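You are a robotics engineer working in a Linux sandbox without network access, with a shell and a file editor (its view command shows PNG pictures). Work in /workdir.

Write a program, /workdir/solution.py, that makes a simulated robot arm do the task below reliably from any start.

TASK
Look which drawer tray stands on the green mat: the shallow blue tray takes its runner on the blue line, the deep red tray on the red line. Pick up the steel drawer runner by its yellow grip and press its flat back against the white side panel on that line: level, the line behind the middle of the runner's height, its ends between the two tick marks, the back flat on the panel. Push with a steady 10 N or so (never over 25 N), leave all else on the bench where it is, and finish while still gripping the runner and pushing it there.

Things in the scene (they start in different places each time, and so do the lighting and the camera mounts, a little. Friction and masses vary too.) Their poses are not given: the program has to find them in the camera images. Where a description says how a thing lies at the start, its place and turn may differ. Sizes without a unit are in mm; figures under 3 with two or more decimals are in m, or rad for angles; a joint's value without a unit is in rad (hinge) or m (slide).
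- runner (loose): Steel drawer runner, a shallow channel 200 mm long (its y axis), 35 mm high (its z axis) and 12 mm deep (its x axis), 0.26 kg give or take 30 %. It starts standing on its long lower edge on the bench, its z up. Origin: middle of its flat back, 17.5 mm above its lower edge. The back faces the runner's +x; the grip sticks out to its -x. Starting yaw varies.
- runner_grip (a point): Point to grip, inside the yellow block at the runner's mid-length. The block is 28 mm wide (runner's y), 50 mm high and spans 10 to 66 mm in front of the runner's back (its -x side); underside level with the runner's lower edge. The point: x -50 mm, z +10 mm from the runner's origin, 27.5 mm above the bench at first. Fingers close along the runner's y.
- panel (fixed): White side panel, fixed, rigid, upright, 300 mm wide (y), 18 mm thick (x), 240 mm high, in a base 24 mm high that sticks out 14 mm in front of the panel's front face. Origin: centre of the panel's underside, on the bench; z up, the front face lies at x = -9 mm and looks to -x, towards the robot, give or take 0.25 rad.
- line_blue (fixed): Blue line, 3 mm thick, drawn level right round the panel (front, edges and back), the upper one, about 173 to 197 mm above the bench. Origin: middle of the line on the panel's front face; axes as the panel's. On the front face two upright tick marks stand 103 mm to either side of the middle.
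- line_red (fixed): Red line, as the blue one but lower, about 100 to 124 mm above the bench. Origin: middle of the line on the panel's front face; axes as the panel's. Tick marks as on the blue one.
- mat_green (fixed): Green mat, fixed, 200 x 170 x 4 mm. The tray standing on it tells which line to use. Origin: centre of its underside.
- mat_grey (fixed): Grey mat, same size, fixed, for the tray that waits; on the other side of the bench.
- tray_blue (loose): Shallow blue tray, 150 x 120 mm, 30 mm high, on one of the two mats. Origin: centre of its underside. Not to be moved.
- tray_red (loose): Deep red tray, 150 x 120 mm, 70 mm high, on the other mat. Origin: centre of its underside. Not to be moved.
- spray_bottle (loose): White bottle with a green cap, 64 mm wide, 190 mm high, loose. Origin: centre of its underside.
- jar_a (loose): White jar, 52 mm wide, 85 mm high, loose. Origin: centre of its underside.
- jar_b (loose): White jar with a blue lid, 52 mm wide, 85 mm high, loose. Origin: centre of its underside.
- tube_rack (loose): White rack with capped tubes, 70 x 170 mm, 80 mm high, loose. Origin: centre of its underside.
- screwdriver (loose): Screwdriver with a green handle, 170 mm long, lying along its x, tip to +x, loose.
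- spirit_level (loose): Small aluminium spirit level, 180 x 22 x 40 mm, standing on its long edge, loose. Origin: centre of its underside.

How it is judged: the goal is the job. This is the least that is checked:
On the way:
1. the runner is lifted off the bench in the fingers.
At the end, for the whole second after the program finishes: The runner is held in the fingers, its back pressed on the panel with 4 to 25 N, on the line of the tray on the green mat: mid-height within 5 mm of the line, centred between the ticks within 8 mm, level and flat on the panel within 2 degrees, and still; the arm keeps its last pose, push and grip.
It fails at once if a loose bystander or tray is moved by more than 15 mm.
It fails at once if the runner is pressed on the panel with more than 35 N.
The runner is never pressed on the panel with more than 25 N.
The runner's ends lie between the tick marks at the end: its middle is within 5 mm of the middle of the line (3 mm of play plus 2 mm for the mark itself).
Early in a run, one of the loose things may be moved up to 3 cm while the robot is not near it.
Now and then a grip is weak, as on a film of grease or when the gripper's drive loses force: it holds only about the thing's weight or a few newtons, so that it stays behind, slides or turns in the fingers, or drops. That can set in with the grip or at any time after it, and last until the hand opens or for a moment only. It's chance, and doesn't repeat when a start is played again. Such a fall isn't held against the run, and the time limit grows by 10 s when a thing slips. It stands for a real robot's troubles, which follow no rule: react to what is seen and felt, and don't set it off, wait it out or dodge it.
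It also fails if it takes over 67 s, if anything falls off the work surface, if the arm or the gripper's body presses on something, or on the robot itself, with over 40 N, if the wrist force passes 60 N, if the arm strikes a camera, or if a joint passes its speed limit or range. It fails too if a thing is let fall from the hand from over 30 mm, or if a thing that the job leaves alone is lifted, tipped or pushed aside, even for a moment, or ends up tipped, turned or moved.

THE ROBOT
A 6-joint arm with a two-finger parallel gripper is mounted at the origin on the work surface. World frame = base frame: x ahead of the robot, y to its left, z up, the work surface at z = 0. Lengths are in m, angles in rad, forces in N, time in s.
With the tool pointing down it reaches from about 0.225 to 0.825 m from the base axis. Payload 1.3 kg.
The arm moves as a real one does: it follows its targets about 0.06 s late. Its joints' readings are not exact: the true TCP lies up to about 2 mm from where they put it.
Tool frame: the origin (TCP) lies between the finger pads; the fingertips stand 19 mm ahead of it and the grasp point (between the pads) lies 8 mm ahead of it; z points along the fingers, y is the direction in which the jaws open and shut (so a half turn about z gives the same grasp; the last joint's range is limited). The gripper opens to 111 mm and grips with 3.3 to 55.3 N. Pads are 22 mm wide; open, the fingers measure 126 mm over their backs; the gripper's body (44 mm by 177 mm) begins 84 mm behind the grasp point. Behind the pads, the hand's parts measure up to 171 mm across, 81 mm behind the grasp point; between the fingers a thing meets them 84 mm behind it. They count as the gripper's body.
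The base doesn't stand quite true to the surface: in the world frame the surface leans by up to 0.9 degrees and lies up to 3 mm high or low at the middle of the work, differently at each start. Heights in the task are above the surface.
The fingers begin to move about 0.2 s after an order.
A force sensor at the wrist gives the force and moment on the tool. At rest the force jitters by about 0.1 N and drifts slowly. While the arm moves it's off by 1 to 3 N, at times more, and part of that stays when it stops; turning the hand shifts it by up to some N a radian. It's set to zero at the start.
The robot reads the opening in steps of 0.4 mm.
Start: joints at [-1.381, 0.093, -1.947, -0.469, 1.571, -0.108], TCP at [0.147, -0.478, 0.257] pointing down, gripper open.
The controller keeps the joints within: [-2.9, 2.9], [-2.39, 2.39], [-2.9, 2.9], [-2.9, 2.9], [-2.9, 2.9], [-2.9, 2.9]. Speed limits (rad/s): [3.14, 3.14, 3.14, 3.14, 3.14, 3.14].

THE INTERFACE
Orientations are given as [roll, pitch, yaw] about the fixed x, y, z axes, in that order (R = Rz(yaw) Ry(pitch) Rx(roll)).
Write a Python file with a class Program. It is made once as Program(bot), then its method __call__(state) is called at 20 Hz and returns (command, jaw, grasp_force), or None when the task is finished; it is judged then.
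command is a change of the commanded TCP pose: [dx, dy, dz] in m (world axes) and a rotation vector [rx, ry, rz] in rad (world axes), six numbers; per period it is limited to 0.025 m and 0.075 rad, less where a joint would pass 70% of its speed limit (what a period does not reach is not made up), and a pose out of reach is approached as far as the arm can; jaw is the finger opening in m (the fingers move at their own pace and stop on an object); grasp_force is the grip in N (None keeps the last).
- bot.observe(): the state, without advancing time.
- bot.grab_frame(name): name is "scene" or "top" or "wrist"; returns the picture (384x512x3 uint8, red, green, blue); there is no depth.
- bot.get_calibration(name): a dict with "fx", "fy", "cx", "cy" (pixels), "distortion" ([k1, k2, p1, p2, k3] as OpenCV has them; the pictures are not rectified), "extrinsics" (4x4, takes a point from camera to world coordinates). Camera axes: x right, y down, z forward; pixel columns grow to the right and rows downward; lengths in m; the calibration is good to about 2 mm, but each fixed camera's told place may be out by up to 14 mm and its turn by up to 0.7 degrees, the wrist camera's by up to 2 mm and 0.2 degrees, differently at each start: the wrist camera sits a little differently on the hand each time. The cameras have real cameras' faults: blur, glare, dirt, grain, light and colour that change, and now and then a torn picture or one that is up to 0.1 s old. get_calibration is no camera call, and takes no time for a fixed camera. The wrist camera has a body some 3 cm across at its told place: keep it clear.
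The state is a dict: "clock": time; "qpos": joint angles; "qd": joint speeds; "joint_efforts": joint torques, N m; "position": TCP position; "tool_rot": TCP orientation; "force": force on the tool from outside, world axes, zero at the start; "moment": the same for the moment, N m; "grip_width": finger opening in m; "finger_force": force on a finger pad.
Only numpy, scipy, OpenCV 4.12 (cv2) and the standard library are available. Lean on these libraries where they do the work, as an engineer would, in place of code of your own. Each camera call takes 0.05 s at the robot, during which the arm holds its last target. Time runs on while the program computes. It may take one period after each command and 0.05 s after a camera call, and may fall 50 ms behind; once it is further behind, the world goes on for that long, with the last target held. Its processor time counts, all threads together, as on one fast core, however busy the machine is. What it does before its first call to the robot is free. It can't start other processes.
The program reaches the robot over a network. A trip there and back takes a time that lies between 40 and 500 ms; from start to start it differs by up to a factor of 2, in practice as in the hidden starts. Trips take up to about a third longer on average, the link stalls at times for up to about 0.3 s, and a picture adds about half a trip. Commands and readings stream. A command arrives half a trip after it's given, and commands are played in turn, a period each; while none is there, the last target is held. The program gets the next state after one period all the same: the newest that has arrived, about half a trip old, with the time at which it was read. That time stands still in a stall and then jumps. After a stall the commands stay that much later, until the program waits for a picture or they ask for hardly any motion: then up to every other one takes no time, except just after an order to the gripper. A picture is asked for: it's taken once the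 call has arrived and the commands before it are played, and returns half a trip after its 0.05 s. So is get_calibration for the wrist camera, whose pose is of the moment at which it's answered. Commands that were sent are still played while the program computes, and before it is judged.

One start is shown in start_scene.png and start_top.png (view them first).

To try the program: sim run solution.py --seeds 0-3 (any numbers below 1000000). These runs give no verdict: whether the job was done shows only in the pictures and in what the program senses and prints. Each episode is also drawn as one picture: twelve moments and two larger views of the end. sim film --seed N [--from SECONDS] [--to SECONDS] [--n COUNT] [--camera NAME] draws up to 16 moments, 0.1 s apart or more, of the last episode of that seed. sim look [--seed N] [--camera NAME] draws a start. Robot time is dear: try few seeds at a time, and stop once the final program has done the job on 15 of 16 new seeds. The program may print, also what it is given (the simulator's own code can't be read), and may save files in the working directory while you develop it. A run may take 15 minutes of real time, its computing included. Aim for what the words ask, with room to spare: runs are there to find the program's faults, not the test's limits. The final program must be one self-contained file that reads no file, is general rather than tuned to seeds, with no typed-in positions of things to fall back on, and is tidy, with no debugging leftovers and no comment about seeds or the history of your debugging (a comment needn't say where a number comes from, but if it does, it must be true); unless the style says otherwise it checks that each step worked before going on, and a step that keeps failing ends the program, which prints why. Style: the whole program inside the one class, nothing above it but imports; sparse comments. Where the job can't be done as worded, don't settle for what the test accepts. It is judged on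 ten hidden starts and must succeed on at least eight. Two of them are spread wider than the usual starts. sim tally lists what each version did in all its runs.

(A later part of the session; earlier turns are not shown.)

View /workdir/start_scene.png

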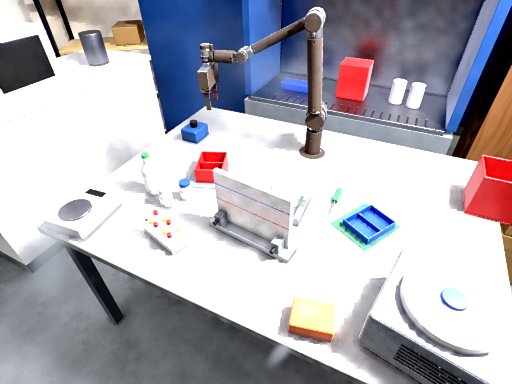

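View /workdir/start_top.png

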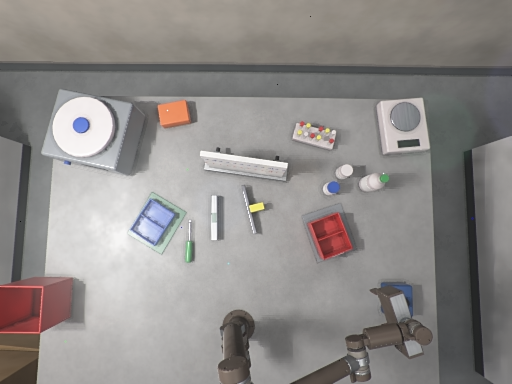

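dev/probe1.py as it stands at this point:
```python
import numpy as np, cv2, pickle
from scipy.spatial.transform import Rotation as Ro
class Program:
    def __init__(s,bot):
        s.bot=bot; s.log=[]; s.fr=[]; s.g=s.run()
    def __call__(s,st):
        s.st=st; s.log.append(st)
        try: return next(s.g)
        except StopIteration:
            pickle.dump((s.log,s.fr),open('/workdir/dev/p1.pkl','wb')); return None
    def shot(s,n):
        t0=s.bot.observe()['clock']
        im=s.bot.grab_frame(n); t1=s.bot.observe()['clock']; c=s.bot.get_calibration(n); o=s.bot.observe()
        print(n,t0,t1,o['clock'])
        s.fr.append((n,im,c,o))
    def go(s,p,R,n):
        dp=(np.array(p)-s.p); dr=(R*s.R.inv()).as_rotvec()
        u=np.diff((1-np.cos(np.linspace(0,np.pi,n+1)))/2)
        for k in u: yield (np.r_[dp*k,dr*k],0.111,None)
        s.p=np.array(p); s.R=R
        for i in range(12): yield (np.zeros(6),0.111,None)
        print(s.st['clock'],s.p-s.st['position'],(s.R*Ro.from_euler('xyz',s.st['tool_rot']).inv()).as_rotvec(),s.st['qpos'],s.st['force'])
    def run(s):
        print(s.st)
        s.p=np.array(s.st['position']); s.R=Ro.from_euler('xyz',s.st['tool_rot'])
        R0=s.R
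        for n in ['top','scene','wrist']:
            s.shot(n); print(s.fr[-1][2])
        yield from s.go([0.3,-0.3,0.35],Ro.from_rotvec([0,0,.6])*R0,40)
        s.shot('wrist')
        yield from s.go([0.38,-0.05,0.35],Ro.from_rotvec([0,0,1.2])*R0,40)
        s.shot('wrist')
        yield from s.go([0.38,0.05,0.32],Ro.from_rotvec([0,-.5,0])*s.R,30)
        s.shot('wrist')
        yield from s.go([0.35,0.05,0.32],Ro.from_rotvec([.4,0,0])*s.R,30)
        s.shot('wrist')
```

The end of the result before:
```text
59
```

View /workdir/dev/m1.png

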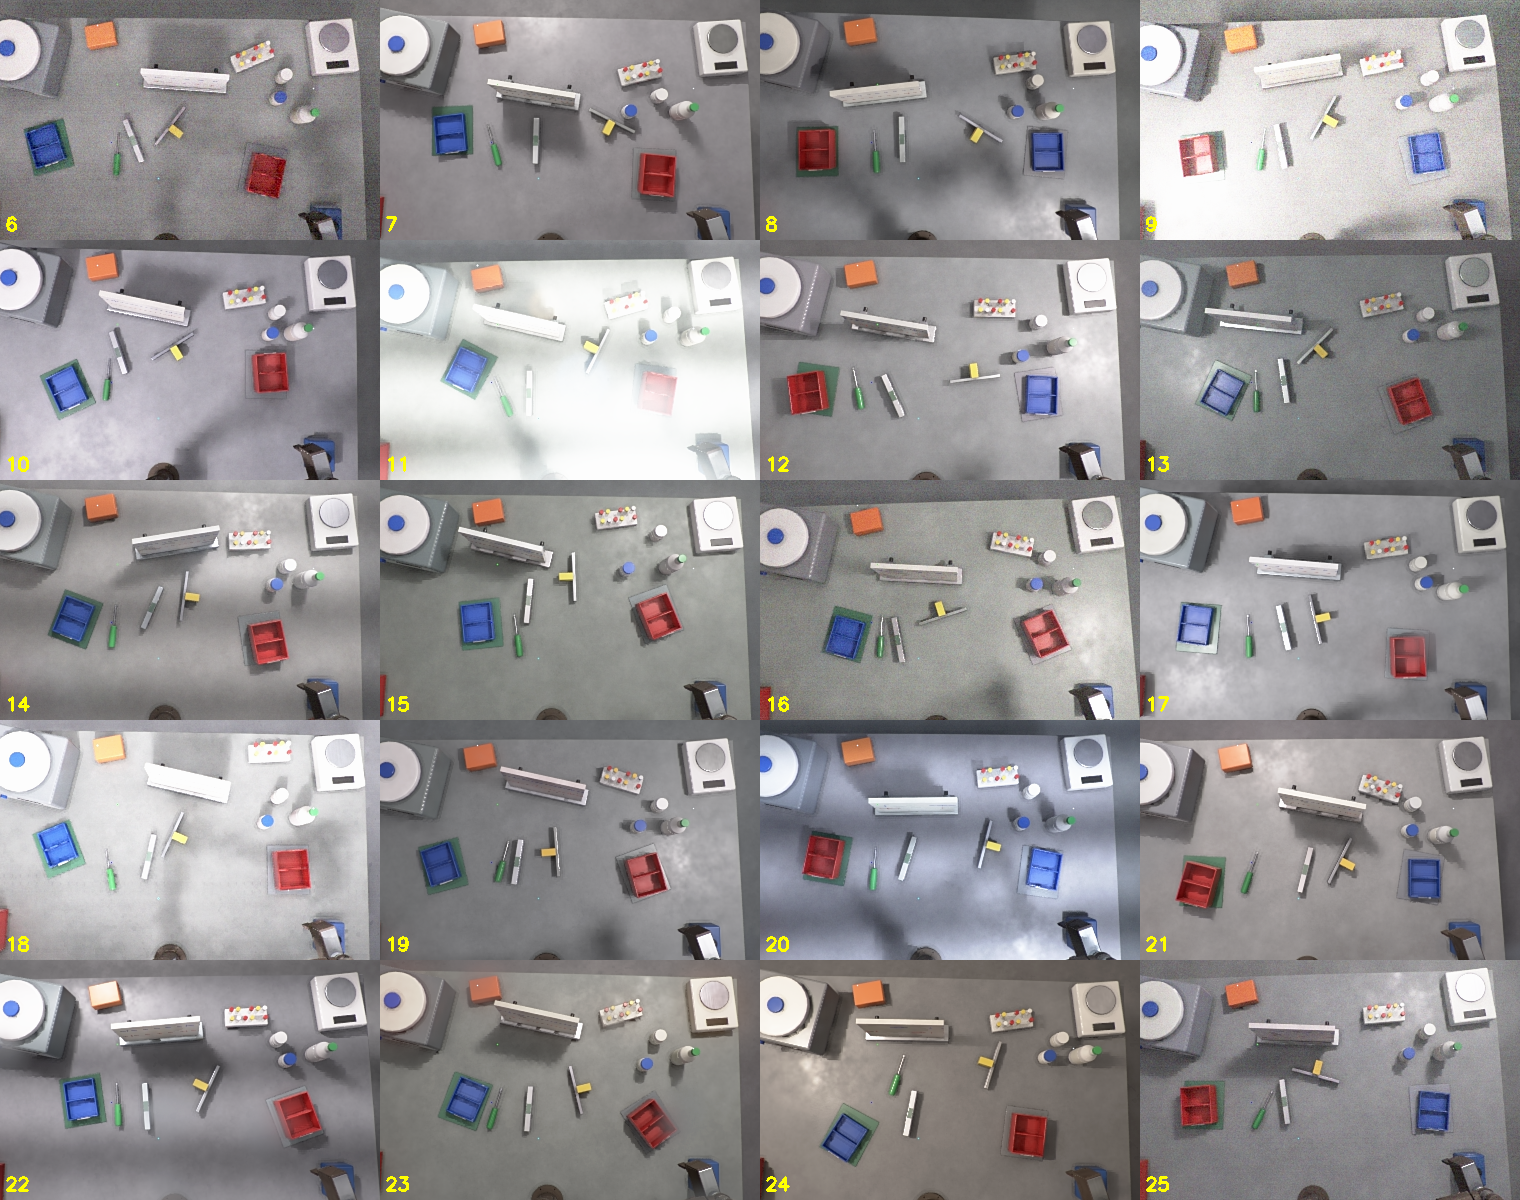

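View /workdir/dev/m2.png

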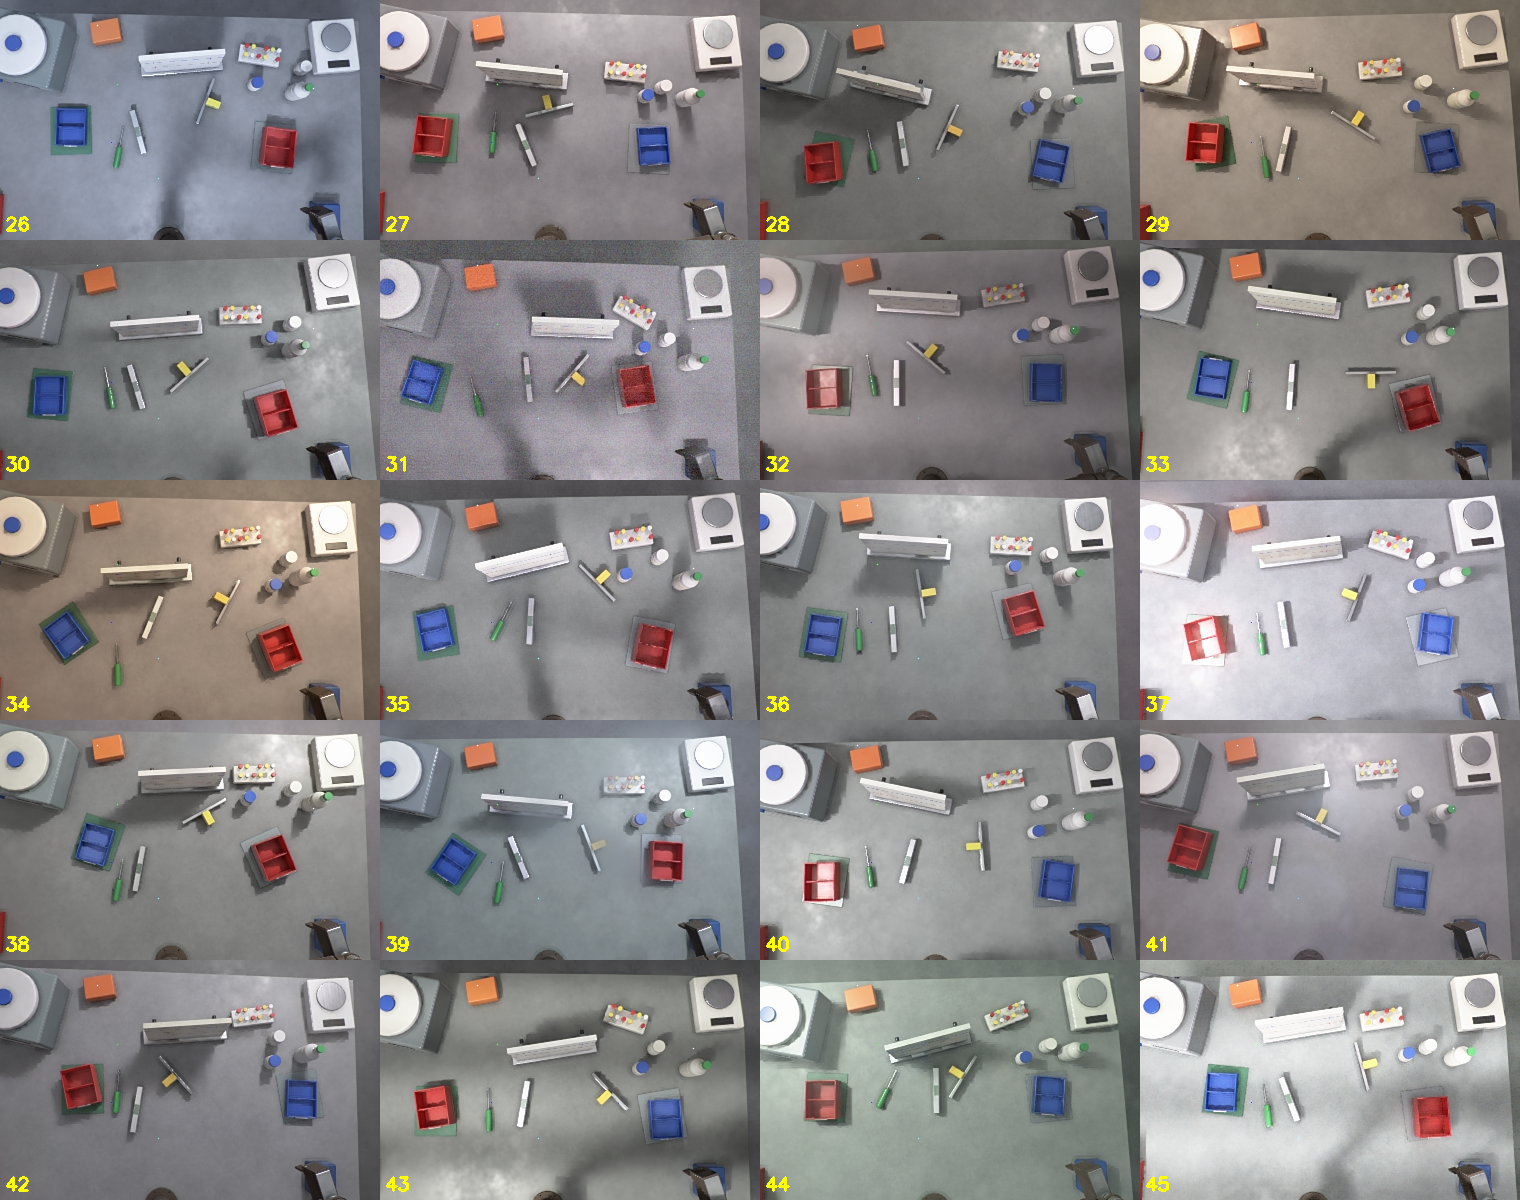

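```bash
cd /workdir; cat > solution.py <<'E'
import itertools
from types import SimpleNamespace

import cv2
import numpy as np
from scipy.optimize import least_squares
from scipy.spatial.transform import Rotation


class Program:
    """Presses the drawer runner on the panel line that the tray on the green mat calls for."""

    class Failed(Exception):
        """The job cannot go on."""

    class Slipped(Exception):
        """The runner is no longer where it was in the fingers."""

    DT = 0.05
    OPEN, GRIP_FORCE, PUSH = 0.062, 55.0, 10.0
    BAR = np.array([[-0.012, -0.1, -0.0175], [0.0, 0.1, 0.0175]])
    BLOCK = np.array([[-0.066, -0.014, -0.0175], [-0.010, 0.014, 0.0325]])
    GRIP = np.array([-0.047, 0.0, 0.010])
    LINE_HEIGHT = {"blue": 0.185, "red": 0.112}
    TICK = 0.103
    CARRY = 0.105
    DOWN = np.diag([1.0, -1.0, -1.0])
    # Arm geometry, fitted to joint and TCP readings.
    SIDE, SHOULDER, UPPER, FORE, WRIST, HAND = 0.0537, 0.20605, 0.41059, 0.33732, 0.15819, 0.20485
    FLANGE = np.array([[0.0, -1, 0], [0, 0, -1], [1, 0, 0]])

    def __init__(self, bot):
        cv2.setNumThreads(1)
        self.bot = bot
        self.state = None
        self.target = None
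        self.jaw = 0.111
        self.held = None
        self.line = None
        self.posts = np.zeros((0, 4))
        self.cameras = {}
        self.steps = self.run()

    def __call__(self, state):
        self.state = state
        try:
            return next(self.steps, None)
        except self.Failed as reason:
            print(f"Stopped at {state['clock']:.1f} s: {reason}")
            return None

    # ---------------------------------------------------------------- geometry

    @staticmethod
    def frame(position=(0, 0, 0), yaw=0.0, pitch=0.0, roll=0.0):
        T = np.eye(4)
        T[:3, :3] = Rotation.from_euler("xyz", [roll, pitch, yaw]).as_matrix()
        T[:3, 3] = position
        return T

    @staticmethod
    def apply(T, points):
        return points @ T[:3, :3].T + T[:3, 3]

    @staticmethod
    def nudged(T, shift=(0, 0, 0), turn=(0, 0, 0)):
        T = T.copy()
        T[:3, :3] = cv2.Rodrigues(np.asarray(turn, float))[0] @ T[:3, :3]
        T[:3, 3] += shift
        return T

    @staticmethod
    def difference(A, B):
        """Shift and turn that take pose A to pose B."""
        return np.r_[B[:3, 3] - A[:3, 3], Rotation.from_matrix(B[:3, :3] @ A[:3, :3].T).as_rotvec()]

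    @staticmethod
    def grid(*axes):
        return np.array(list(itertools.product(*axes)), float)

    def tool(self):
        return self.frame(self.state["position"], *self.state["tool_rot"][::-1])

    def hand_pose(self, position, yaw=0.0, tilt=0.0):
        return self.frame(position, yaw, -tilt, np.pi)

    def grasp(self, tilt, flipped=False):
        """Tool pose in the runner's frame; unflipped, the camera is on the side of the runner's back."""
        return self.hand_pose(self.GRIP, 0.0, tilt) @ self.frame((0, 0, -0.008), np.pi * flipped)

    # ---------------------------------------------------------------- vision

    def picture(self, name):
        raw = self.bot.grab_frame(name)
        if name not in self.cameras:
            cal = self.bot.get_calibration(name)
            self.state = self.bot.observe()
            mount = np.array(cal["extrinsics"])
            if name == "wrist":
                mount = np.linalg.inv(self.tool()) @ mount
            K = np.array([[cal["fx"], 0, cal["cx"]], [0, cal["fy"], cal["cy"]], [0, 0, 1]])
            self.cameras[name] = SimpleNamespace(K=K, distortion=np.array(cal["distortion"], float), mount=mount)
        self.state = self.bot.observe()
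        return self.develop(raw, self.cameras[name], self.tool() if name == "wrist" else None, self.state["grip_width"])

    def develop(self, raw, camera, tool, opening):
        """Undistorted picture, free of hot pixels, scaled so that the bench is grey and of brightness 1."""
        ring = np.ones((3, 3), np.uint8)
        ring[1, 1] = 0
        image = np.clip(raw, cv2.erode(raw, ring), cv2.dilate(raw, ring)).astype(np.float32)
        if camera.distortion.any():
            image = cv2.undistort(image, camera.K, camera.distortion)
        sample = cv2.blur(image, (5, 5))[20:280:4, 60:-60:4].reshape(-1, 3) + 1
        level = sample.mean(1)
        sample = sample[(level >= np.percentile(level, 25)) & (level <= np.percentile(level, 75))]
        image /= np.median(sample / sample.mean(1, keepdims=True), axis=0) * np.median(level)
        r, g, b = cv2.split(image)
        pose = camera.mount if tool is None else tool @ camera.mount
        return SimpleNamespace(image=image, K=camera.K, pose=pose, tool=tool, opening=opening,
                               grey=(r + g + b) / 3, yellow=(r + g) / 2 - b, ridges={})

    def project(self, view, points):
        p = (points - view.pose[:3, 3]) @ view.pose[:3, :3] @ view.K.T
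        return p[..., :2] / np.maximum(p[..., 2:], 1e-3)

    def unproject(self, view, pixels, height):
        pixels = np.asarray(pixels, float)
        rays = np.concatenate([pixels, np.ones_like(pixels[..., :1])], -1) @ (view.pose[:3, :3] @ np.linalg.inv(view.K)).T
        return view.pose[:3, 3] + rays * (height - view.pose[2, 3]) / rays[..., 2:]

    @staticmethod
    def sample(image, pixels, border=cv2.BORDER_CONSTANT):
        flat = pixels.reshape(pixels.shape[0], -1, 2).astype(np.float32)
        return cv2.remap(image, flat, None, cv2.INTER_LINEAR, borderMode=border).reshape(pixels.shape[:-1])

    @staticmethod
    def colour(view, name):
        r, g, b = cv2.split(cv2.GaussianBlur(view.image, (0, 0), 1.0))
        excess = {"red": r - g - 1.5 * np.maximum(g - b, 0), "blue": b - np.maximum(r, g),
                  "green": g - np.maximum(r, b), "yellow": np.minimum(r, g) - b - 1.5 * np.abs(r - g)}[name]
        return excess / ((r + g + b) / 3 + 0.2)

    def blobs(self, view, name, threshold, height, join=0):
        """Patches of a colour over the working area, largest first, as if they lay at the given height."""
        strength = self.colour(view, name)
        mask = (strength > threshold).astype(np.uint8)
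        if join:
            mask = cv2.morphologyEx(mask, cv2.MORPH_CLOSE, np.ones((join, join), np.uint8))
        found = []
        for contour in cv2.findContours(mask, cv2.RETR_EXTERNAL, cv2.CHAIN_APPROX_NONE)[0]:
            if len(contour) < 6:
                continue
            pixels = cv2.convexHull(contour)[:, 0].astype(np.float32)
            outline = self.unproject(view, pixels, height)[:, :2].astype(np.float32) * 1000
            area, moments = cv2.contourArea(outline) / 1e6, cv2.moments(pixels)
            if moments["m00"] < 2:
                continue
            centre = self.unproject(view, [moments["m10"] / moments["m00"], moments["m01"] / moments["m00"]], height)
            if 0.17 < centre[0] < 0.9 and abs(centre[1]) < 0.66:
                box = cv2.minAreaRect(outline)
                found.append(SimpleNamespace(centre=centre, area=area, length=max(box[1]) / 1000,
                                             width=min(box[1]) / 1000, corners=cv2.boxPoints(box) / 1000))
        return sorted(found, key=lambda blob: -blob.area)

    def grip_blobs(self, view):
        """Places where the yellow grip may be, likeliest first."""
        places = []
        for threshold in (0.16, 0.08, 0.04):
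            for blob in self.blobs(view, "yellow", threshold, 0.03):
                fresh = all(np.linalg.norm(blob.centre - place) > 0.03 for place in places)
                if fresh and 0.0008 < blob.area < 0.007 and blob.length < 0.11 and blob.width > 0.018:
                    places.append(blob.centre)
        return places

    def find_trays(self, view):
        trays = {}
        for name, height in (("blue", 0.02), ("red", 0.05)):
            blobs = [b for b in self.blobs(view, name, 0.12, height, 5) if 0.008 < b.area < 0.04 and b.width > 0.08]
            if blobs:
                trays[name] = min(blobs, key=lambda b: abs(b.area - 0.021))
        return trays

    def green_around(self, view, tray):
        disc = self.grid(np.arange(-0.13, 0.13, 0.004), np.arange(-0.13, 0.13, 0.004), [0])
        disc = disc[np.linalg.norm(disc, axis=1) < 0.13] + tray.centre * [1, 1, 0]
        green = self.sample(self.colour(view, "green"), self.project(view, disc)[None])[0]
        return float(np.mean(np.clip(green - 0.03, 0, 0.15) * self.unhidden(view, disc)))

    def find_posts(self, view, trays):
        """Bystanders as upright cylinders (x, y, radius, height), from their coloured lids and rims."""
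        posts = []
        for name, height, radius in (("green", 0.19, 0.045), ("blue", 0.085, 0.036), ("red", 0.08, 0.035)):
            for blob in self.blobs(view, name, 0.1, height):
                on_tray = any(np.linalg.norm(blob.centre[:2] - t.centre[:2]) < 0.14 for t in trays.values())
                if blob.length < 0.07 and blob.width > 0.6 * blob.length and not (on_tray and blob.width < 0.02):
                    posts.append([*blob.centre[:2], radius, height])
        for name, tray in trays.items():
            for a, b in zip(tray.corners, np.roll(tray.corners, 1, 0)):
                posts += [[*p, 0.01, 0.075 if name == "red" else 0.035] for p in np.linspace(a, b, 5)[1:]]
        return np.array(posts).reshape(-1, 4)

    @staticmethod
    def behind(eye, points, box):
        """Whether the box lies between the eye and each point."""
        rays = points - eye
        t = (box[:, None] - eye) / np.where(np.abs(rays) < 1e-9, 1e-9, rays)
        near, far = t.min(0).max(1), t.max(0).min(1)
        return (near < far) & (near < 0.999) & (far > 0)

    def unhidden(self, view, points):
        """Whether each point is inside the picture and clear of the hand."""
        pixels = self.project(view, points)
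        seen = (pixels > 5).all(1) & (pixels < [506, 378 if view.tool is None else 278]).all(1)
        if view.tool is not None:
            to_tool = np.linalg.inv(view.tool)
            eye, local = self.apply(to_tool, view.pose[:3, 3]), self.apply(to_tool, points)
            for side in (-1, 1):
                y = sorted([side * (view.opening / 2 - 0.002), side * (view.opening / 2 + 0.011)])
                seen &= ~self.behind(eye, local, np.array([[-0.014, y[0], -0.08], [0.014, y[1], 0.021]]))
        return seen

    def profiles(self, view, image, T, points, spans, reach):
        """Picture values across short model segments, averaged along them."""
        points, spans = self.apply(T, points), spans @ T[:3, :3].T
        pixels = self.project(view, points)
        along = self.project(view, points + spans) - pixels
        normals = along[:, ::-1] * [1, -1] / (np.linalg.norm(along, axis=1, keepdims=True) + 1e-9)
        across = np.arange(-reach, reach + 0.1, 0.5)
        spots = (pixels[:, None, None] + across[:, None, None] * normals[:, None, None]
                 + np.linspace(-1, 1, 7)[:, None] * along[:, None, None])
        return pixels, normals, self.sample(image, spots, cv2.BORDER_REPLICATE).mean(2)

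    @staticmethod
    def peaks(response, reach):
        """Offset and height of each profile's peak, preferring peaks near the middle."""
        across = np.arange(-reach, reach + 0.1, 0.5)
        left, mid, right = response[:, :-2], response[:, 1:-1], response[:, 2:]
        merit = np.where((mid >= left) & (mid > right), mid, 0) * np.exp(-(across[1:-1] / reach) ** 2)
        rows, best = np.arange(len(mid)), merit.argmax(1)
        left, mid, right = left[rows, best], mid[rows, best], right[rows, best]
        fine = np.clip(0.25 * (right - left) / np.maximum(2 * mid - left - right, 1e-6), -0.25, 0.25)
        return across[best + 1] + fine, np.where(merit[rows, best] > 0, mid, 0)

    def box_edges(self, box, eye, outline_only, step):
        points, spans = [], []
        facing = np.array([eye < box[0], eye > box[1]])
        for a, i, j in itertools.product(range(3), (0, 1), (0, 1)):
            b, c = (a + 1) % 3, (a + 2) % 3
            faces = int(facing[i, b]) + int(facing[j, c])
            if faces == 1 or (faces == 2 and not outline_only):
                length = box[1, a] - box[0, a]
                count = max(2, round(length / step))
                p, s = np.zeros((2, count, 3))
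                p[:, a] = box[0, a] + length * (0.08 + 0.84 * (np.arange(count) + 0.5) / count)
                p[:, b], p[:, c], s[:, a] = box[i, b], box[j, c], 0.4 * length / count
                points.append(p)
                spans.append(s)
        return np.vstack(points), np.vstack(spans)

    def runner_marks(self, view, T, reach):
        """Edges of the grip and the bar found near pose T, as (points, pixels, normals, offsets, weights)."""
        eye = self.apply(np.linalg.inv(T), view.pose[:3, 3])
        marks = []
        for box, other, image, step, full in ((self.BLOCK, self.BAR, view.yellow, 0.008, 0.1),
                                              (self.BAR, self.BLOCK, view.grey, 0.02, 0.08)):
            points, spans = self.box_edges(box, eye, box is self.BLOCK, step)
            seen = ~self.behind(eye, points, other + [[-0.001], [0.001]]) & self.unhidden(view, self.apply(T, points))
            if not seen.any():
                continue
            points, spans = points[seen], spans[seen]
            pixels, normals, values = self.profiles(view, image, T, points, spans, reach + 1)
            slope = values[:, 4:] - values[:, :-4]
            if box is self.BLOCK:
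                inward = self.project(view, self.apply(T, box.mean(0))) - pixels
                slope = slope * np.sign((inward * normals).sum(1, keepdims=True))
            else:
                slope = np.abs(slope)
            offsets, heights = self.peaks(slope, reach)
            marks.append((points, pixels, normals, offsets, np.clip(heights / full - 0.25, 0, 1)))
        return marks

    def ridge(self, view, name):
        """How much each pixel looks like a thin blue or red stroke on white."""
        if name not in view.ridges:
            r, g, b = cv2.split(cv2.GaussianBlur(view.image, (0, 0), 0.7))
            tint = (b - (r + g) / 2 if name == "blue" else r - (g + b) / 2) - 0.3 * (r + g + b) / 3
            ground = cv2.morphologyEx((r + g + b) / 3, cv2.MORPH_CLOSE, np.ones((7, 7), np.uint8))
            view.ridges[name] = (tint - cv2.medianBlur(np.uint8(np.clip(tint * 100 + 128.5, 0, 255)), 13) / np.float32(100)
                                 + 1.28) / (ground + 0.1)
        return view.ridges[name]

    def line_marks(self, view, T, reach, name):
        """The line and its ticks found near pose T, in the form of runner_marks."""
        line = self.grid([0], np.r_[-0.135, -0.12, np.linspace(-0.085, 0.085, 10), 0.12, 0.135], [0])
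        ticks = self.grid([0], [-self.TICK, self.TICK], [-0.011, -0.007, 0.007, 0.011])
        marks = []
        for points, span in ((line, [0, 0.007, 0]), (ticks, [0, 0, 0.002])):
            world = self.apply(T, points)
            seen = self.unhidden(view, world)
            if view.held is not None:
                to_runner = np.linalg.inv(view.tool @ view.held)
                eye, local = self.apply(to_runner, view.pose[:3, 3]), self.apply(to_runner, world)
                for box in (self.BAR, self.BLOCK):
                    seen &= ~self.behind(eye, local, box + [[-0.002], [0.002]])
            if seen.any():
                points = points[seen]
                pixels, normals, values = self.profiles(view, self.ridge(view, name), T, points,
                                                        np.tile(span, (len(points), 1)), reach)
                offsets, heights = self.peaks(values, reach)
                marks.append((points, pixels, normals, offsets, np.clip(heights / 0.04 - 0.25, 0, 1)))
        return marks

    @staticmethod
    def support(marks, slack=1.0):
        """Share of the model's marks that the picture bears out, in its weaker part and on average."""
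        shares = [np.mean(w * np.exp(-0.5 * (offsets / slack) ** 2)) for *_, offsets, w in marks]
        return float(np.sqrt(np.prod(shares))) if len(shares) == 2 else 0.0

    def fit(self, marker, views, prior, spread, reaches=(5, 3, 2.5), start=None):
        """Pose that best matches the marks in all views; spread is the prior's, per shift and turn axis."""
        T = prior if start is None else start
        for reach in reaches:
            found = [(view, *mark) for view in views for mark in marker(view, T, reach)]

            def residuals(d):
                pose = self.nudged(prior, d[:3], d[3:])
                errors = [d / spread]
                for view, points, pixels, normals, offsets, weights in found:
                    e = ((self.project(view, self.apply(pose, points)) - pixels) * normals).sum(1) - offsets
                    scale = reach / 4
                    errors.append(weights * np.sign(e) * np.sqrt(np.log1p((e / scale) ** 2)))
                return np.concatenate(errors)

            d = least_squares(residuals, self.difference(prior, T), x_scale=[0.001] * 3 + [0.01] * 3, max_nfev=8).x
            T = self.nudged(prior, d[:3], d[3:])
        return T, self.support(marker(views[-1], T, 2.5))

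    def lying(self, place, yaw, on_back):
        """Pose of the runner on the bench, standing on its edge or lying on its back."""
        return self.frame([place[0], place[1], 0.0 if on_back else 0.0175], yaw, np.pi / 2 * on_back)

    def search_runner(self, view, place, stances):
        guesses = []
        for on_back, yaw in itertools.product(stances, np.radians(np.arange(0, 360, 4))):
            T = self.lying((0, 0), yaw, on_back)
            middle = self.apply(T, self.BLOCK.mean(0))
            T[:2, 3] = (self.unproject(view, self.project(view, place), middle[2] + 0.003) - middle)[:2]
            guesses.append((self.support(self.runner_marks(view, T, 3), 1.5), T))
        tried, fits = [], []
        for _, T in sorted(guesses, key=lambda guess: -guess[0]):
            if len(fits) < 4 and all(np.linalg.norm(self.difference(T, other)[3:]) > 0.15 for other in tried):
                tried.append(T)
                fits.append(self.fit(self.runner_marks, [view], T, [0.01, 0.01, 0.002, 0.004, 0.004, 0.2], (4, 2.5)))
        return max(fits, key=lambda fit: fit[1])

    def search_lines(self, view):
        """Poses of both lines from one picture, and how well it bears them out."""
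        cell, height = 0.002, self.LINE_HEIGHT["blue"]
        strokes = {name: np.clip(self.ridge(view, name), -0.06, 0.06) for name in self.LINE_HEIGHT}
        u, v = np.meshgrid(np.arange(-0.22, 0.22, cell), np.arange(-0.44, 0.44, 2 * cell), indexing="ij")
        plane = np.stack([u, v, 0 * u], -1)
        guesses = []
        for yaw in np.arange(-0.5, 0.501, 0.0125):
            spots = self.apply(self.frame((0.62, 0.05, height), yaw), plane)
            merit = cv2.blur(self.sample(strokes["blue"], self.project(view, spots)), (73, 1))
            merit[4:-4] -= np.maximum(np.maximum(merit[8:], merit[:-8]), 0)
            best = np.unravel_index(merit.argmax(), merit.shape)
            guesses.append((merit[best], yaw, spots[best]))
        tried, results = [], []
        for _, yaw, spot in sorted(guesses, key=lambda guess: -guess[0]):
            if len(tried) < 3 and all(abs(yaw - y) > 0.08 or np.linalg.norm(spot - s) > 0.1 for y, s in tried):
                tried.append((yaw, spot))
                results.append(self.complete_lines(view, strokes, yaw, spot))
        return max(results, key=lambda result: result[1])

    def complete_lines(self, view, strokes, yaw, spot):
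        """From a point on the blue line's image, fixes the distance by the ticks and then adds the red line."""
        T = self.frame(spot, yaw)
        turn = T[:3, :3].T
        ticks = self.grid([0], [-self.TICK, self.TICK], [-0.012, -0.009, -0.006, 0.006, 0.009, 0.012]) @ turn
        line = self.grid([0], np.linspace(-0.14, 0.14, 29), [0]) @ turn
        centres = np.array([self.unproject(view, self.project(view, spot), h) for h in np.arange(0.16, 0.21, 0.002)])
        centres = (centres[:, None] + np.arange(-0.06, 0.06, 0.001)[:, None] * turn[1]).reshape(-1, 1, 3)
        T[:3, 3] = centres[self.sample(strokes["blue"], self.project(view, centres + ticks)).mean(1).argmax(), 0]
        spread = [0.01, 0.01, 0.01, 0.004, 0.002, 0.05]
        blue, blue_support = self.fit(lambda *a: self.line_marks(*a, "blue"), [view], T, spread, (3, 2.5))
        centres = blue[:3, 3] - np.arange(0.04, 0.11, 0.001)[:, None, None] * [0, 0, 1]
        T = blue.copy()
        T[:3, 3] = centres[self.sample(strokes["red"], self.project(view, centres + line)).mean(1).argmax(), 0]
        spread = [0.0015, 0.0015, 0.005, 0.002, 0.002, 0.004]
        red, red_support = self.fit(lambda *a: self.line_marks(*a, "red"), [view], T, spread, (3, 2.5))
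        return {"blue": blue, "red": red}, (blue_support + red_support) / 2

    def run(self):
        yield None
E
sed -i 's/grey=(r + g + b) \/ 3, yellow/held=self.held, grey=(r + g + b) \/ 3, yellow/' solution.py
cat > dev/lib.py <<'E'
import sys,pickle,time,numpy as np,cv2
sys.path.insert(0,'/workdir')
from types import SimpleNamespace as NS
from solution import Program
np.set_printoptions(precision=4,suppress=True,linewidth=160)
P=Program(None)
def mk(n,im,c,o):
    P.state=o
    K=np.array([[c['fx'],0,c['cx']],[0,c['fy'],c['cy']],[0,0,1]])
    m=c['extrinsics']; t=P.tool() if n=='wrist' else None
    if t is not None: m=np.linalg.inv(t)@m
    v=P.develop(im,NS(K=K,distortion=c['distortion'],mount=m),t,o['grip_width']); v.raw=im; return v
def eul(T):
    from scipy.spatial.transform import Rotation as R
    import warnings; warnings.simplefilter('ignore')
    return np.r_[T[:3,3]*1000,R.from_matrix(T[:3,:3]).as_euler('xyz',degrees=True)].round(2)
def draw(v,marks,k=3,crop=True,size=(600,400)):
    allp=np.vstack([m[1] for m in marks]); lo=allp.min(0)-15; hi=allp.max(0)+15
    k=min(size[0]/(hi-lo)[0],size[1]/(hi-lo)[1]); c=(lo+hi)/2; o=np.array(size)/2-c*k
    im=cv2.warpAffine(v.raw[:,:,::-1].copy(),np.array([[k,0,o[0]],[0,k,o[1]]]),size,flags=cv2.INTER_CUBIC)
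    for pts,px,n,off,w in marks:
        for a,b,c_,d in zip(px,n,off,w):
            cv2.circle(im,tuple(np.int32(np.round(a*k+o))),2,(0,0,255),-1)
            if d>0: cv2.circle(im,tuple(np.int32(np.round((a+b*c_)*k+o))),1,(0,255,0) if d>.5 else (255,100,0),-1)
    return im
def sheet(ims,n,f='/workdir/dev/m.png'):
    ims=list(ims)
    while len(ims)%n: ims.append(ims[0]*0)
    cv2.imwrite(f,np.vstack([np.hstack(ims[i:i+n]) for i in range(0,len(ims),n)]))
E
cat > dev/t1.py <<'E'
from lib import *
log,fr=pickle.load(open('/workdir/dev/p1.pkl','rb'))
V=[mk(*f) for f in fr]; ims=[]
for v in V[3:]:
    t=time.time(); pl=P.grip_blobs(v); T,s=P.search_runner(v,pl[0],(0,1)); print(pl,eul(T),s,time.time()-t); ims.append(draw(v,P.runner_marks(v,T,2.5)))
for v in V[5:]:
    t=time.time(); L,s=P.search_lines(v); print(eul(L['blue']),eul(L['red']),s,time.time()-t); ims.append(draw(v,P.line_marks(v,L['blue'],2.5,'blue')+P.line_marks(v,L['red'],2.5,'red')))
sheet(ims,2)
for s in range(46):
    v=mk('top',cv2.imread(f'/workdir/dev/tops/{s}.png')[:,:,::-1].copy(),fr[0][2],fr[0][3])
    tr=P.find_trays(v); po=P.find_posts(v,tr)
    print(s,[p[:2] for p in P.grip_blobs(v)],{k:(t.centre[:2].round(2),round(t.area,3),round(P.green_around(v,t),4)) for k,t in tr.items()},po[po[:,3]>.084][:,[0,1,3]].round(2).tolist())
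E
cd dev; python3 t1.py
```

View /workdir/dev/m.png

```text
[array([ 0.5864, -0.204 ,  0.03  ])] [ 549.46 -188.22   15.46   -0.08   -0.02  157.61] 0.5999175819990661 0.196882963180542
[array([ 0.5829, -0.2249,  0.03  ])] [ 548.79 -208.64   16.95   -0.02   -0.03  155.79] 0.5807525316354013 0.18918776512145996
[array([ 0.5817, -0.2203,  0.03  ])] [ 541.41 -205.51   15.46   -0.01   -0.06  160.77] 0.929246595384664 0.19646883010864258
[array([ 0.583 , -0.2215,  0.03  ])] [ 549.06 -206.69   16.43   -0.01   -0.04  158.42] 0.4388159927460628 0.20528316497802734
[682.32  94.43 192.61   0.01   0.   -15.08] [682.36  95.78 125.    -0.01   0.   -15.01] 0.9798659573846898 0.29121851921081543
[680.14  93.26 193.78   0.01   0.   -15.18] [679.96  94.58 126.62  -0.01   0.   -15.1 ] 0.9700966558721673 0.2232511043548584
0 [array([ 0.5887, -0.2069])] {'blue': (array([ 0.35, -0.49]), 0.022, 0.0), 'red': (array([0.44, 0.44]), 0.023, 0.0023)} [[0.61, -0.51, 0.19], [0.81, 0.65, 0.08], [0.6, -0.39, 0.08], [0.19, -0.55, 0.08]]
1 [array([ 0.3966, -0.2088]), array([ 0.7663, -0.362 ]), array([ 0.7773, -0.2768])] {'blue': (array([ 0.37, -0.48]), 0.021, 0.0), 'red': (array([0.37, 0.42]), 0.023, 0.0161)} [[0.51, -0.64, 0.19], [0.79, 0.62, 0.08], [0.53, -0.38, 0.08]]
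2 [array([ 0.5238, -0.0903])] {'blue': (array([ 0.35, -0.47]), 0.021, 0.0), 'red': (array([0.46, 0.46]), 0.023, 0.0078)} [[0.57, -0.53, 0.19], [0.82, 0.63, 0.08], [0.57, -0.39, 0.08]]
3 [array([ 0.5096, -0.0202]), array([ 0.7852, -0.3664]), array([ 0.6152, -0.5547]), array([ 0.699 , -0.5228]), array([ 0.7636, -0.2645]), array([0.8278, 0.599 ]), array([ 0.8026, -0.3055])] {'blue': (array([0.5 , 0.47]), 0.02, 0.0146), 'red': (array([ 0.42, -0.55]), 0.025, 0.0)} [[0.6, -0.52, 0.19], [0.59, -0.41, 0.08], [0.83, 0.6, 0.08], [0.21, -0.56, 0.08]]
4 [array([0.5631, 0.0021])] {'blue': (array([ 0.45, -0.46]), 0.021, 0.0), 'red': (array([0.42, 0.45]), 0.023, 0.0156)} [[0.62, -0.65, 0.19], [0.8, 0.59, 0.08], [0.62, -0.38, 0.08], [0.66, 0.64, 0.08], [0.18, -0.55, 0.08]]
5 [array([ 0.5182, -0.1727]), array([0.4385, 0.1113])] {'blue': (array([0.48, 0.36]), 0.02, 0.0124), 'red': (array([ 0.37, -0.44]), 0.023, 0.0)} [[0.61, -0.53, 0.19], [0.81, 0.64, 0.08], [0.56, -0.37, 0.08], [0.21, -0.54, 0.08]]
6 [array([ 0.4711, -0.0323])] {'blue': (array([0.42, 0.49]), 0.021, 0.0124), 'red': (array([ 0.3 , -0.38]), 0.023, 0.0)} [[0.53, -0.52, 0.19], [0.6, -0.44, 0.08]]
7 [array([ 0.4839, -0.2414])] {'blue': (array([0.47, 0.39]), 0.021, 0.0133), 'red': (array([ 0.3 , -0.42]), 0.024, 0.0)} [[0.54, -0.52, 0.19], [0.82, 0.6, 0.08], [0.55, -0.32, 0.08], [0.67, 0.65, 0.08]]
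8 [array([ 0.4539, -0.1926])] {'blue': (array([ 0.39, -0.47]), 0.02, 0.0), 'red': (array([0.41, 0.44]), 0.023, 0.0075)} [[0.54, -0.47, 0.19], [0.83, 0.64, 0.08], [0.54, -0.35, 0.08]]
9 [array([ 0.5119, -0.0894]), array([0.8504, 0.2783])] {'blue': (array([ 0.38, -0.47]), 0.021, 0.0), 'red': (array([0.38, 0.43]), 0.02, 0.0002)} [[0.57, -0.52, 0.19], [0.79, 0.62, 0.08], [0.58, -0.38, 0.08], [0.2, -0.55, 0.08]]
10 [array([ 0.5462, -0.0362])] {'blue': (array([0.41, 0.41]), 0.02, 0.0099), 'red': (array([ 0.46, -0.4 ]), 0.023, 0.0)} [[0.61, -0.5, 0.19], [0.85, 0.63, 0.08], [0.61, -0.41, 0.08]]
11 [array([ 0.5682, -0.1727])] {'blue': (array([0.48, 0.33]), 0.02, 0.0021)} [[0.6, -0.56, 0.19], [0.79, 0.6, 0.08], [0.6, -0.4, 0.08]]
12 [array([ 0.4731, -0.1818])] {'blue': (array([ 0.37, -0.45]), 0.02, 0.0), 'red': (array([0.39, 0.47]), 0.024, 0.0191)} [[0.56, -0.51, 0.19], [0.63, 0.17, 0.19], [0.53, -0.37, 0.08]]
13 [array([ 0.5525, -0.053 ])] {'blue': (array([0.39, 0.34]), 0.019, 0.0043), 'red': (array([ 0.35, -0.39]), 0.023, 0.0)} [[0.62, -0.56, 0.19], [0.81, 0.62, 0.08], [0.61, -0.41, 0.08]]
14 [array([ 0.5276, -0.0965])] {'blue': (array([0.45, 0.38]), 0.021, 0.0072), 'red': (array([ 0.35, -0.39]), 0.023, 0.0)} [[0.58, -0.54, 0.19], [0.57, -0.42, 0.08]]
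15 [array([ 0.6104, -0.0731])] {'blue': (array([0.43, 0.28]), 0.021, 0.0084), 'red': (array([ 0.45, -0.43]), 0.023, 0.0)} [[0.64, -0.49, 0.19], [0.63, 0.17, 0.19], [0.63, -0.31, 0.08], [0.68, 0.65, 0.08]]
16 [array([ 0.4813, -0.0486])] {'blue': (array([0.37, 0.33]), 0.02, 0.0133), 'red': (array([ 0.38, -0.45]), 0.023, 0.0)} [[0.56, -0.53, 0.19], [0.77, 0.6, 0.08], [0.57, -0.42, 0.08]]
17 [array([ 0.4469, -0.0596])] {'blue': (array([0.42, 0.45]), 0.021, 0.0019), 'red': (array([ 0.29, -0.38]), 0.022, 0.0)} [[0.54, -0.55, 0.19], [0.58, -0.46, 0.08], [0.68, 0.66, 0.08]]
18 [array([ 0.5256, -0.048 ])] {'blue': (array([0.5 , 0.45]), 0.02, 0.0108), 'red': (array([ 0.39, -0.48]), 0.023, 0.0)} [[0.6, -0.52, 0.19], [0.84, 0.59, 0.08], [0.58, -0.39, 0.08], [0.69, 0.64, 0.08]]
19 [array([ 0.4678, -0.0028])] {'blue': (array([0.43, 0.43]), 0.021, 0.0113), 'red': (array([ 0.37, -0.38]), 0.022, 0.0)} [[0.56, -0.49, 0.19], [0.56, -0.36, 0.08]]
20 [array([ 0.4904, -0.2596]), array([ 0.7687, -0.2506]), array([ 0.7749, -0.3314]), array([0.8905, 0.612 ]), array([0.3942, 0.0968]), array([ 0.7125, -0.4319])] {'blue': (array([ 0.4 , -0.46]), 0.02, 0.0), 'red': (array([0.45, 0.41]), 0.023, 0.0115)} [[0.57, -0.51, 0.19], [0.58, -0.37, 0.08]]
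21 [array([ 0.4189, -0.1561])] {'blue': (array([ 0.36, -0.46]), 0.02, 0.0), 'red': (array([0.34, 0.43]), 0.023, 0.0186)} [[0.53, -0.52, 0.19], [0.55, -0.4, 0.08]]
22 [array([ 0.4967, -0.13  ]), array([0.8816, 0.2524])] {'blue': (array([0.44, 0.35]), 0.021, 0.0148), 'red': (array([ 0.37, -0.5 ]), 0.024, 0.0)} [[0.61, -0.59, 0.19], [0.8, 0.62, 0.08], [0.59, -0.47, 0.08]]
23 [array([ 0.4835, -0.1437])] {'blue': (array([0.44, 0.32]), 0.02, 0.0166), 'red': (array([ 0.34, -0.4 ]), 0.022, 0.0)} [[0.6, -0.53, 0.19], [0.63, 0.17, 0.19], [0.84, 0.61, 0.08], [0.57, -0.38, 0.08]]
24 [array([ 0.5866, -0.2323])] {'blue': (array([0.29, 0.33]), 0.02, 0.015), 'red': (array([ 0.3 , -0.38]), 0.024, 0.0)} [[0.6, -0.6, 0.19], [0.82, 0.6, 0.08], [0.6, -0.47, 0.08]]
25 [array([ 0.5681, -0.0389])] {'blue': (array([ 0.39, -0.5 ]), 0.021, 0.0), 'red': (array([0.42, 0.43]), 0.023, 0.0124)} [[0.62, -0.54, 0.19], [0.63, 0.17, 0.19], [0.8, 0.62, 0.08], [0.61, -0.39, 0.08]]
26 [array([ 0.5826, -0.1813])] {'blue': (array([0.5 , 0.39]), 0.02, 0.0136), 'red': (array([ 0.4 , -0.43]), 0.022, 0.0)} [[0.62, -0.51, 0.19], [0.83, 0.61, 0.08], [0.66, -0.35, 0.08], [0.68, 0.66, 0.08]]
27 [array([0.5888, 0.0012])] {'blue': (array([ 0.41, -0.42]), 0.02, 0.0), 'red': (array([0.46, 0.46]), 0.023, 0.02)} [[0.59, -0.55, 0.19], [0.63, 0.17, 0.19], [0.84, 0.6, 0.08], [0.61, -0.39, 0.08]]
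28 [array([ 0.4721, -0.1076])] {'blue': (array([ 0.35, -0.48]), 0.021, 0.0), 'red': (array([0.35, 0.41]), 0.023, 0.015)} [[0.57, -0.54, 0.19], [0.56, -0.39, 0.08], [0.43, 0.21, 0.08]]
29 [array([ 0.5209, -0.1989]), array([ 0.5796, -0.5821])] {'blue': (array([ 0.39, -0.52]), 0.022, 0.0), 'red': (array([0.43, 0.41]), 0.023, 0.0157)} [[0.58, -0.59, 0.19], [0.79, 0.61, 0.08], [0.56, -0.41, 0.08], [0.64, 0.65, 0.08]]
30 [array([ 0.4825, -0.0628])] {'blue': (array([0.38, 0.47]), 0.021, 0.0094), 'red': (array([ 0.31, -0.42]), 0.023, 0.0)} [[0.55, -0.49, 0.19], [0.6, -0.4, 0.08]]
31 [array([ 0.443 , -0.1201]), array([ 0.6584, -0.038 ])] {'blue': (array([0.43, 0.51]), 0.022, 0.0132), 'red': (array([ 0.41, -0.35]), 0.022, 0.0)} [[0.5, -0.55, 0.19], [0.56, -0.37, 0.08], [0.43, 0.21, 0.08]]
32 [array([ 0.5533, -0.0129])] {'blue': (array([ 0.42, -0.47]), 0.02, 0.0), 'red': (array([0.41, 0.41]), 0.022, 0.0031)} [[0.6, -0.53, 0.19], [0.81, 0.65, 0.08], [0.61, -0.37, 0.08]]
33 [array([ 0.4316, -0.249 ])] {'blue': (array([0.45, 0.38]), 0.021, 0.0081), 'red': (array([ 0.33, -0.42]), 0.024, 0.0)} [[0.6, -0.51, 0.19], [0.6, -0.4, 0.08]]
34 [array([ 0.5221, -0.2128])] {'blue': (array([0.38, 0.41]), 0.021, 0.0116), 'red': (array([ 0.32, -0.43]), 0.023, 0.0)} [[0.6, -0.52, 0.19], [0.57, -0.42, 0.08], [0.43, 0.21, 0.08]]
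35 [array([ 0.6078, -0.2219])] {'blue': (array([0.4 , 0.46]), 0.022, 0.0077), 'red': (array([ 0.33, -0.4 ]), 0.023, 0.0)} [[0.58, -0.54, 0.19], [0.61, -0.31, 0.08]]
36 [array([ 0.5478, -0.0031])] {'blue': (array([0.38, 0.42]), 0.021, 0.0087), 'red': (array([ 0.46, -0.37]), 0.023, 0.0)} [[0.59, -0.54, 0.19], [0.63, 0.17, 0.19], [0.31, 0.3, 0.19], [0.64, -0.34, 0.08]]
37 [array([ 0.5386, -0.167 ])] {'blue': (array([ 0.38, -0.51]), 0.022, 0.0), 'red': (array([0.37, 0.39]), 0.026, 0.0)} [[0.6, -0.57, 0.19], [0.57, -0.43, 0.08]]
38 [array([ 0.6048, -0.163 ]), array([ 0.6952, -0.6218])] {'blue': (array([0.5 , 0.29]), 0.02, 0.0119), 'red': (array([ 0.44, -0.41]), 0.022, 0.0)} [[0.65, -0.58, 0.19], [0.68, -0.32, 0.08]]
39 [array([ 0.4926, -0.1974])] {'blue': (array([0.44, 0.38]), 0.02, 0.0135), 'red': (array([ 0.43, -0.46]), 0.022, 0.0)} [[0.59, -0.5, 0.19], [0.8, 0.63, 0.08], [0.59, -0.36, 0.08]]
40 [array([ 0.4895, -0.1813])] {'blue': (array([ 0.35, -0.51]), 0.022, 0.0), 'red': (array([0.36, 0.41]), 0.022, 0.0017)} [[0.58, -0.57, 0.19], [0.79, 0.6, 0.08], [0.54, -0.43, 0.08], [0.64, 0.65, 0.08]]
41 [array([ 0.6143, -0.0553])] {'blue': (array([ 0.32, -0.41]), 0.021, 0.0), 'red': (array([0.49, 0.47]), 0.024, 0.0086)} [[0.61, -0.51, 0.19], [0.62, -0.38, 0.08]]
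42 [array([ 0.5165, -0.0056])] {'blue': (array([ 0.43, -0.53]), 0.02, 0.0), 'red': (array([0.5 , 0.34]), 0.023, 0.0121)} [[0.61, -0.55, 0.19], [0.58, -0.41, 0.08]]
43 [array([ 0.4466, -0.2218])] {'blue': (array([ 0.36, -0.46]), 0.022, 0.0), 'red': (array([0.42, 0.45]), 0.024, 0.01)} [[0.55, -0.56, 0.19], [0.56, -0.37, 0.08]]
44 [array([ 0.5475, -0.1144])] {'blue': (array([ 0.45, -0.48]), 0.021, 0.0), 'red': (array([0.44, 0.42]), 0.022, 0.0029)} [[0.61, -0.56, 0.19], [0.78, 0.63, 0.08], [0.6, -0.38, 0.08]]
45 [array([ 0.579 , -0.2484])] {'blue': (array([0.47, 0.35]), 0.02, 0.0169), 'red': (array([ 0.36, -0.48]), 0.025, 0.0)} [[0.6, -0.58, 0.19], [0.82, 0.62, 0.08], [0.61, -0.39, 0.08], [0.66, 0.66, 0.08]]
```

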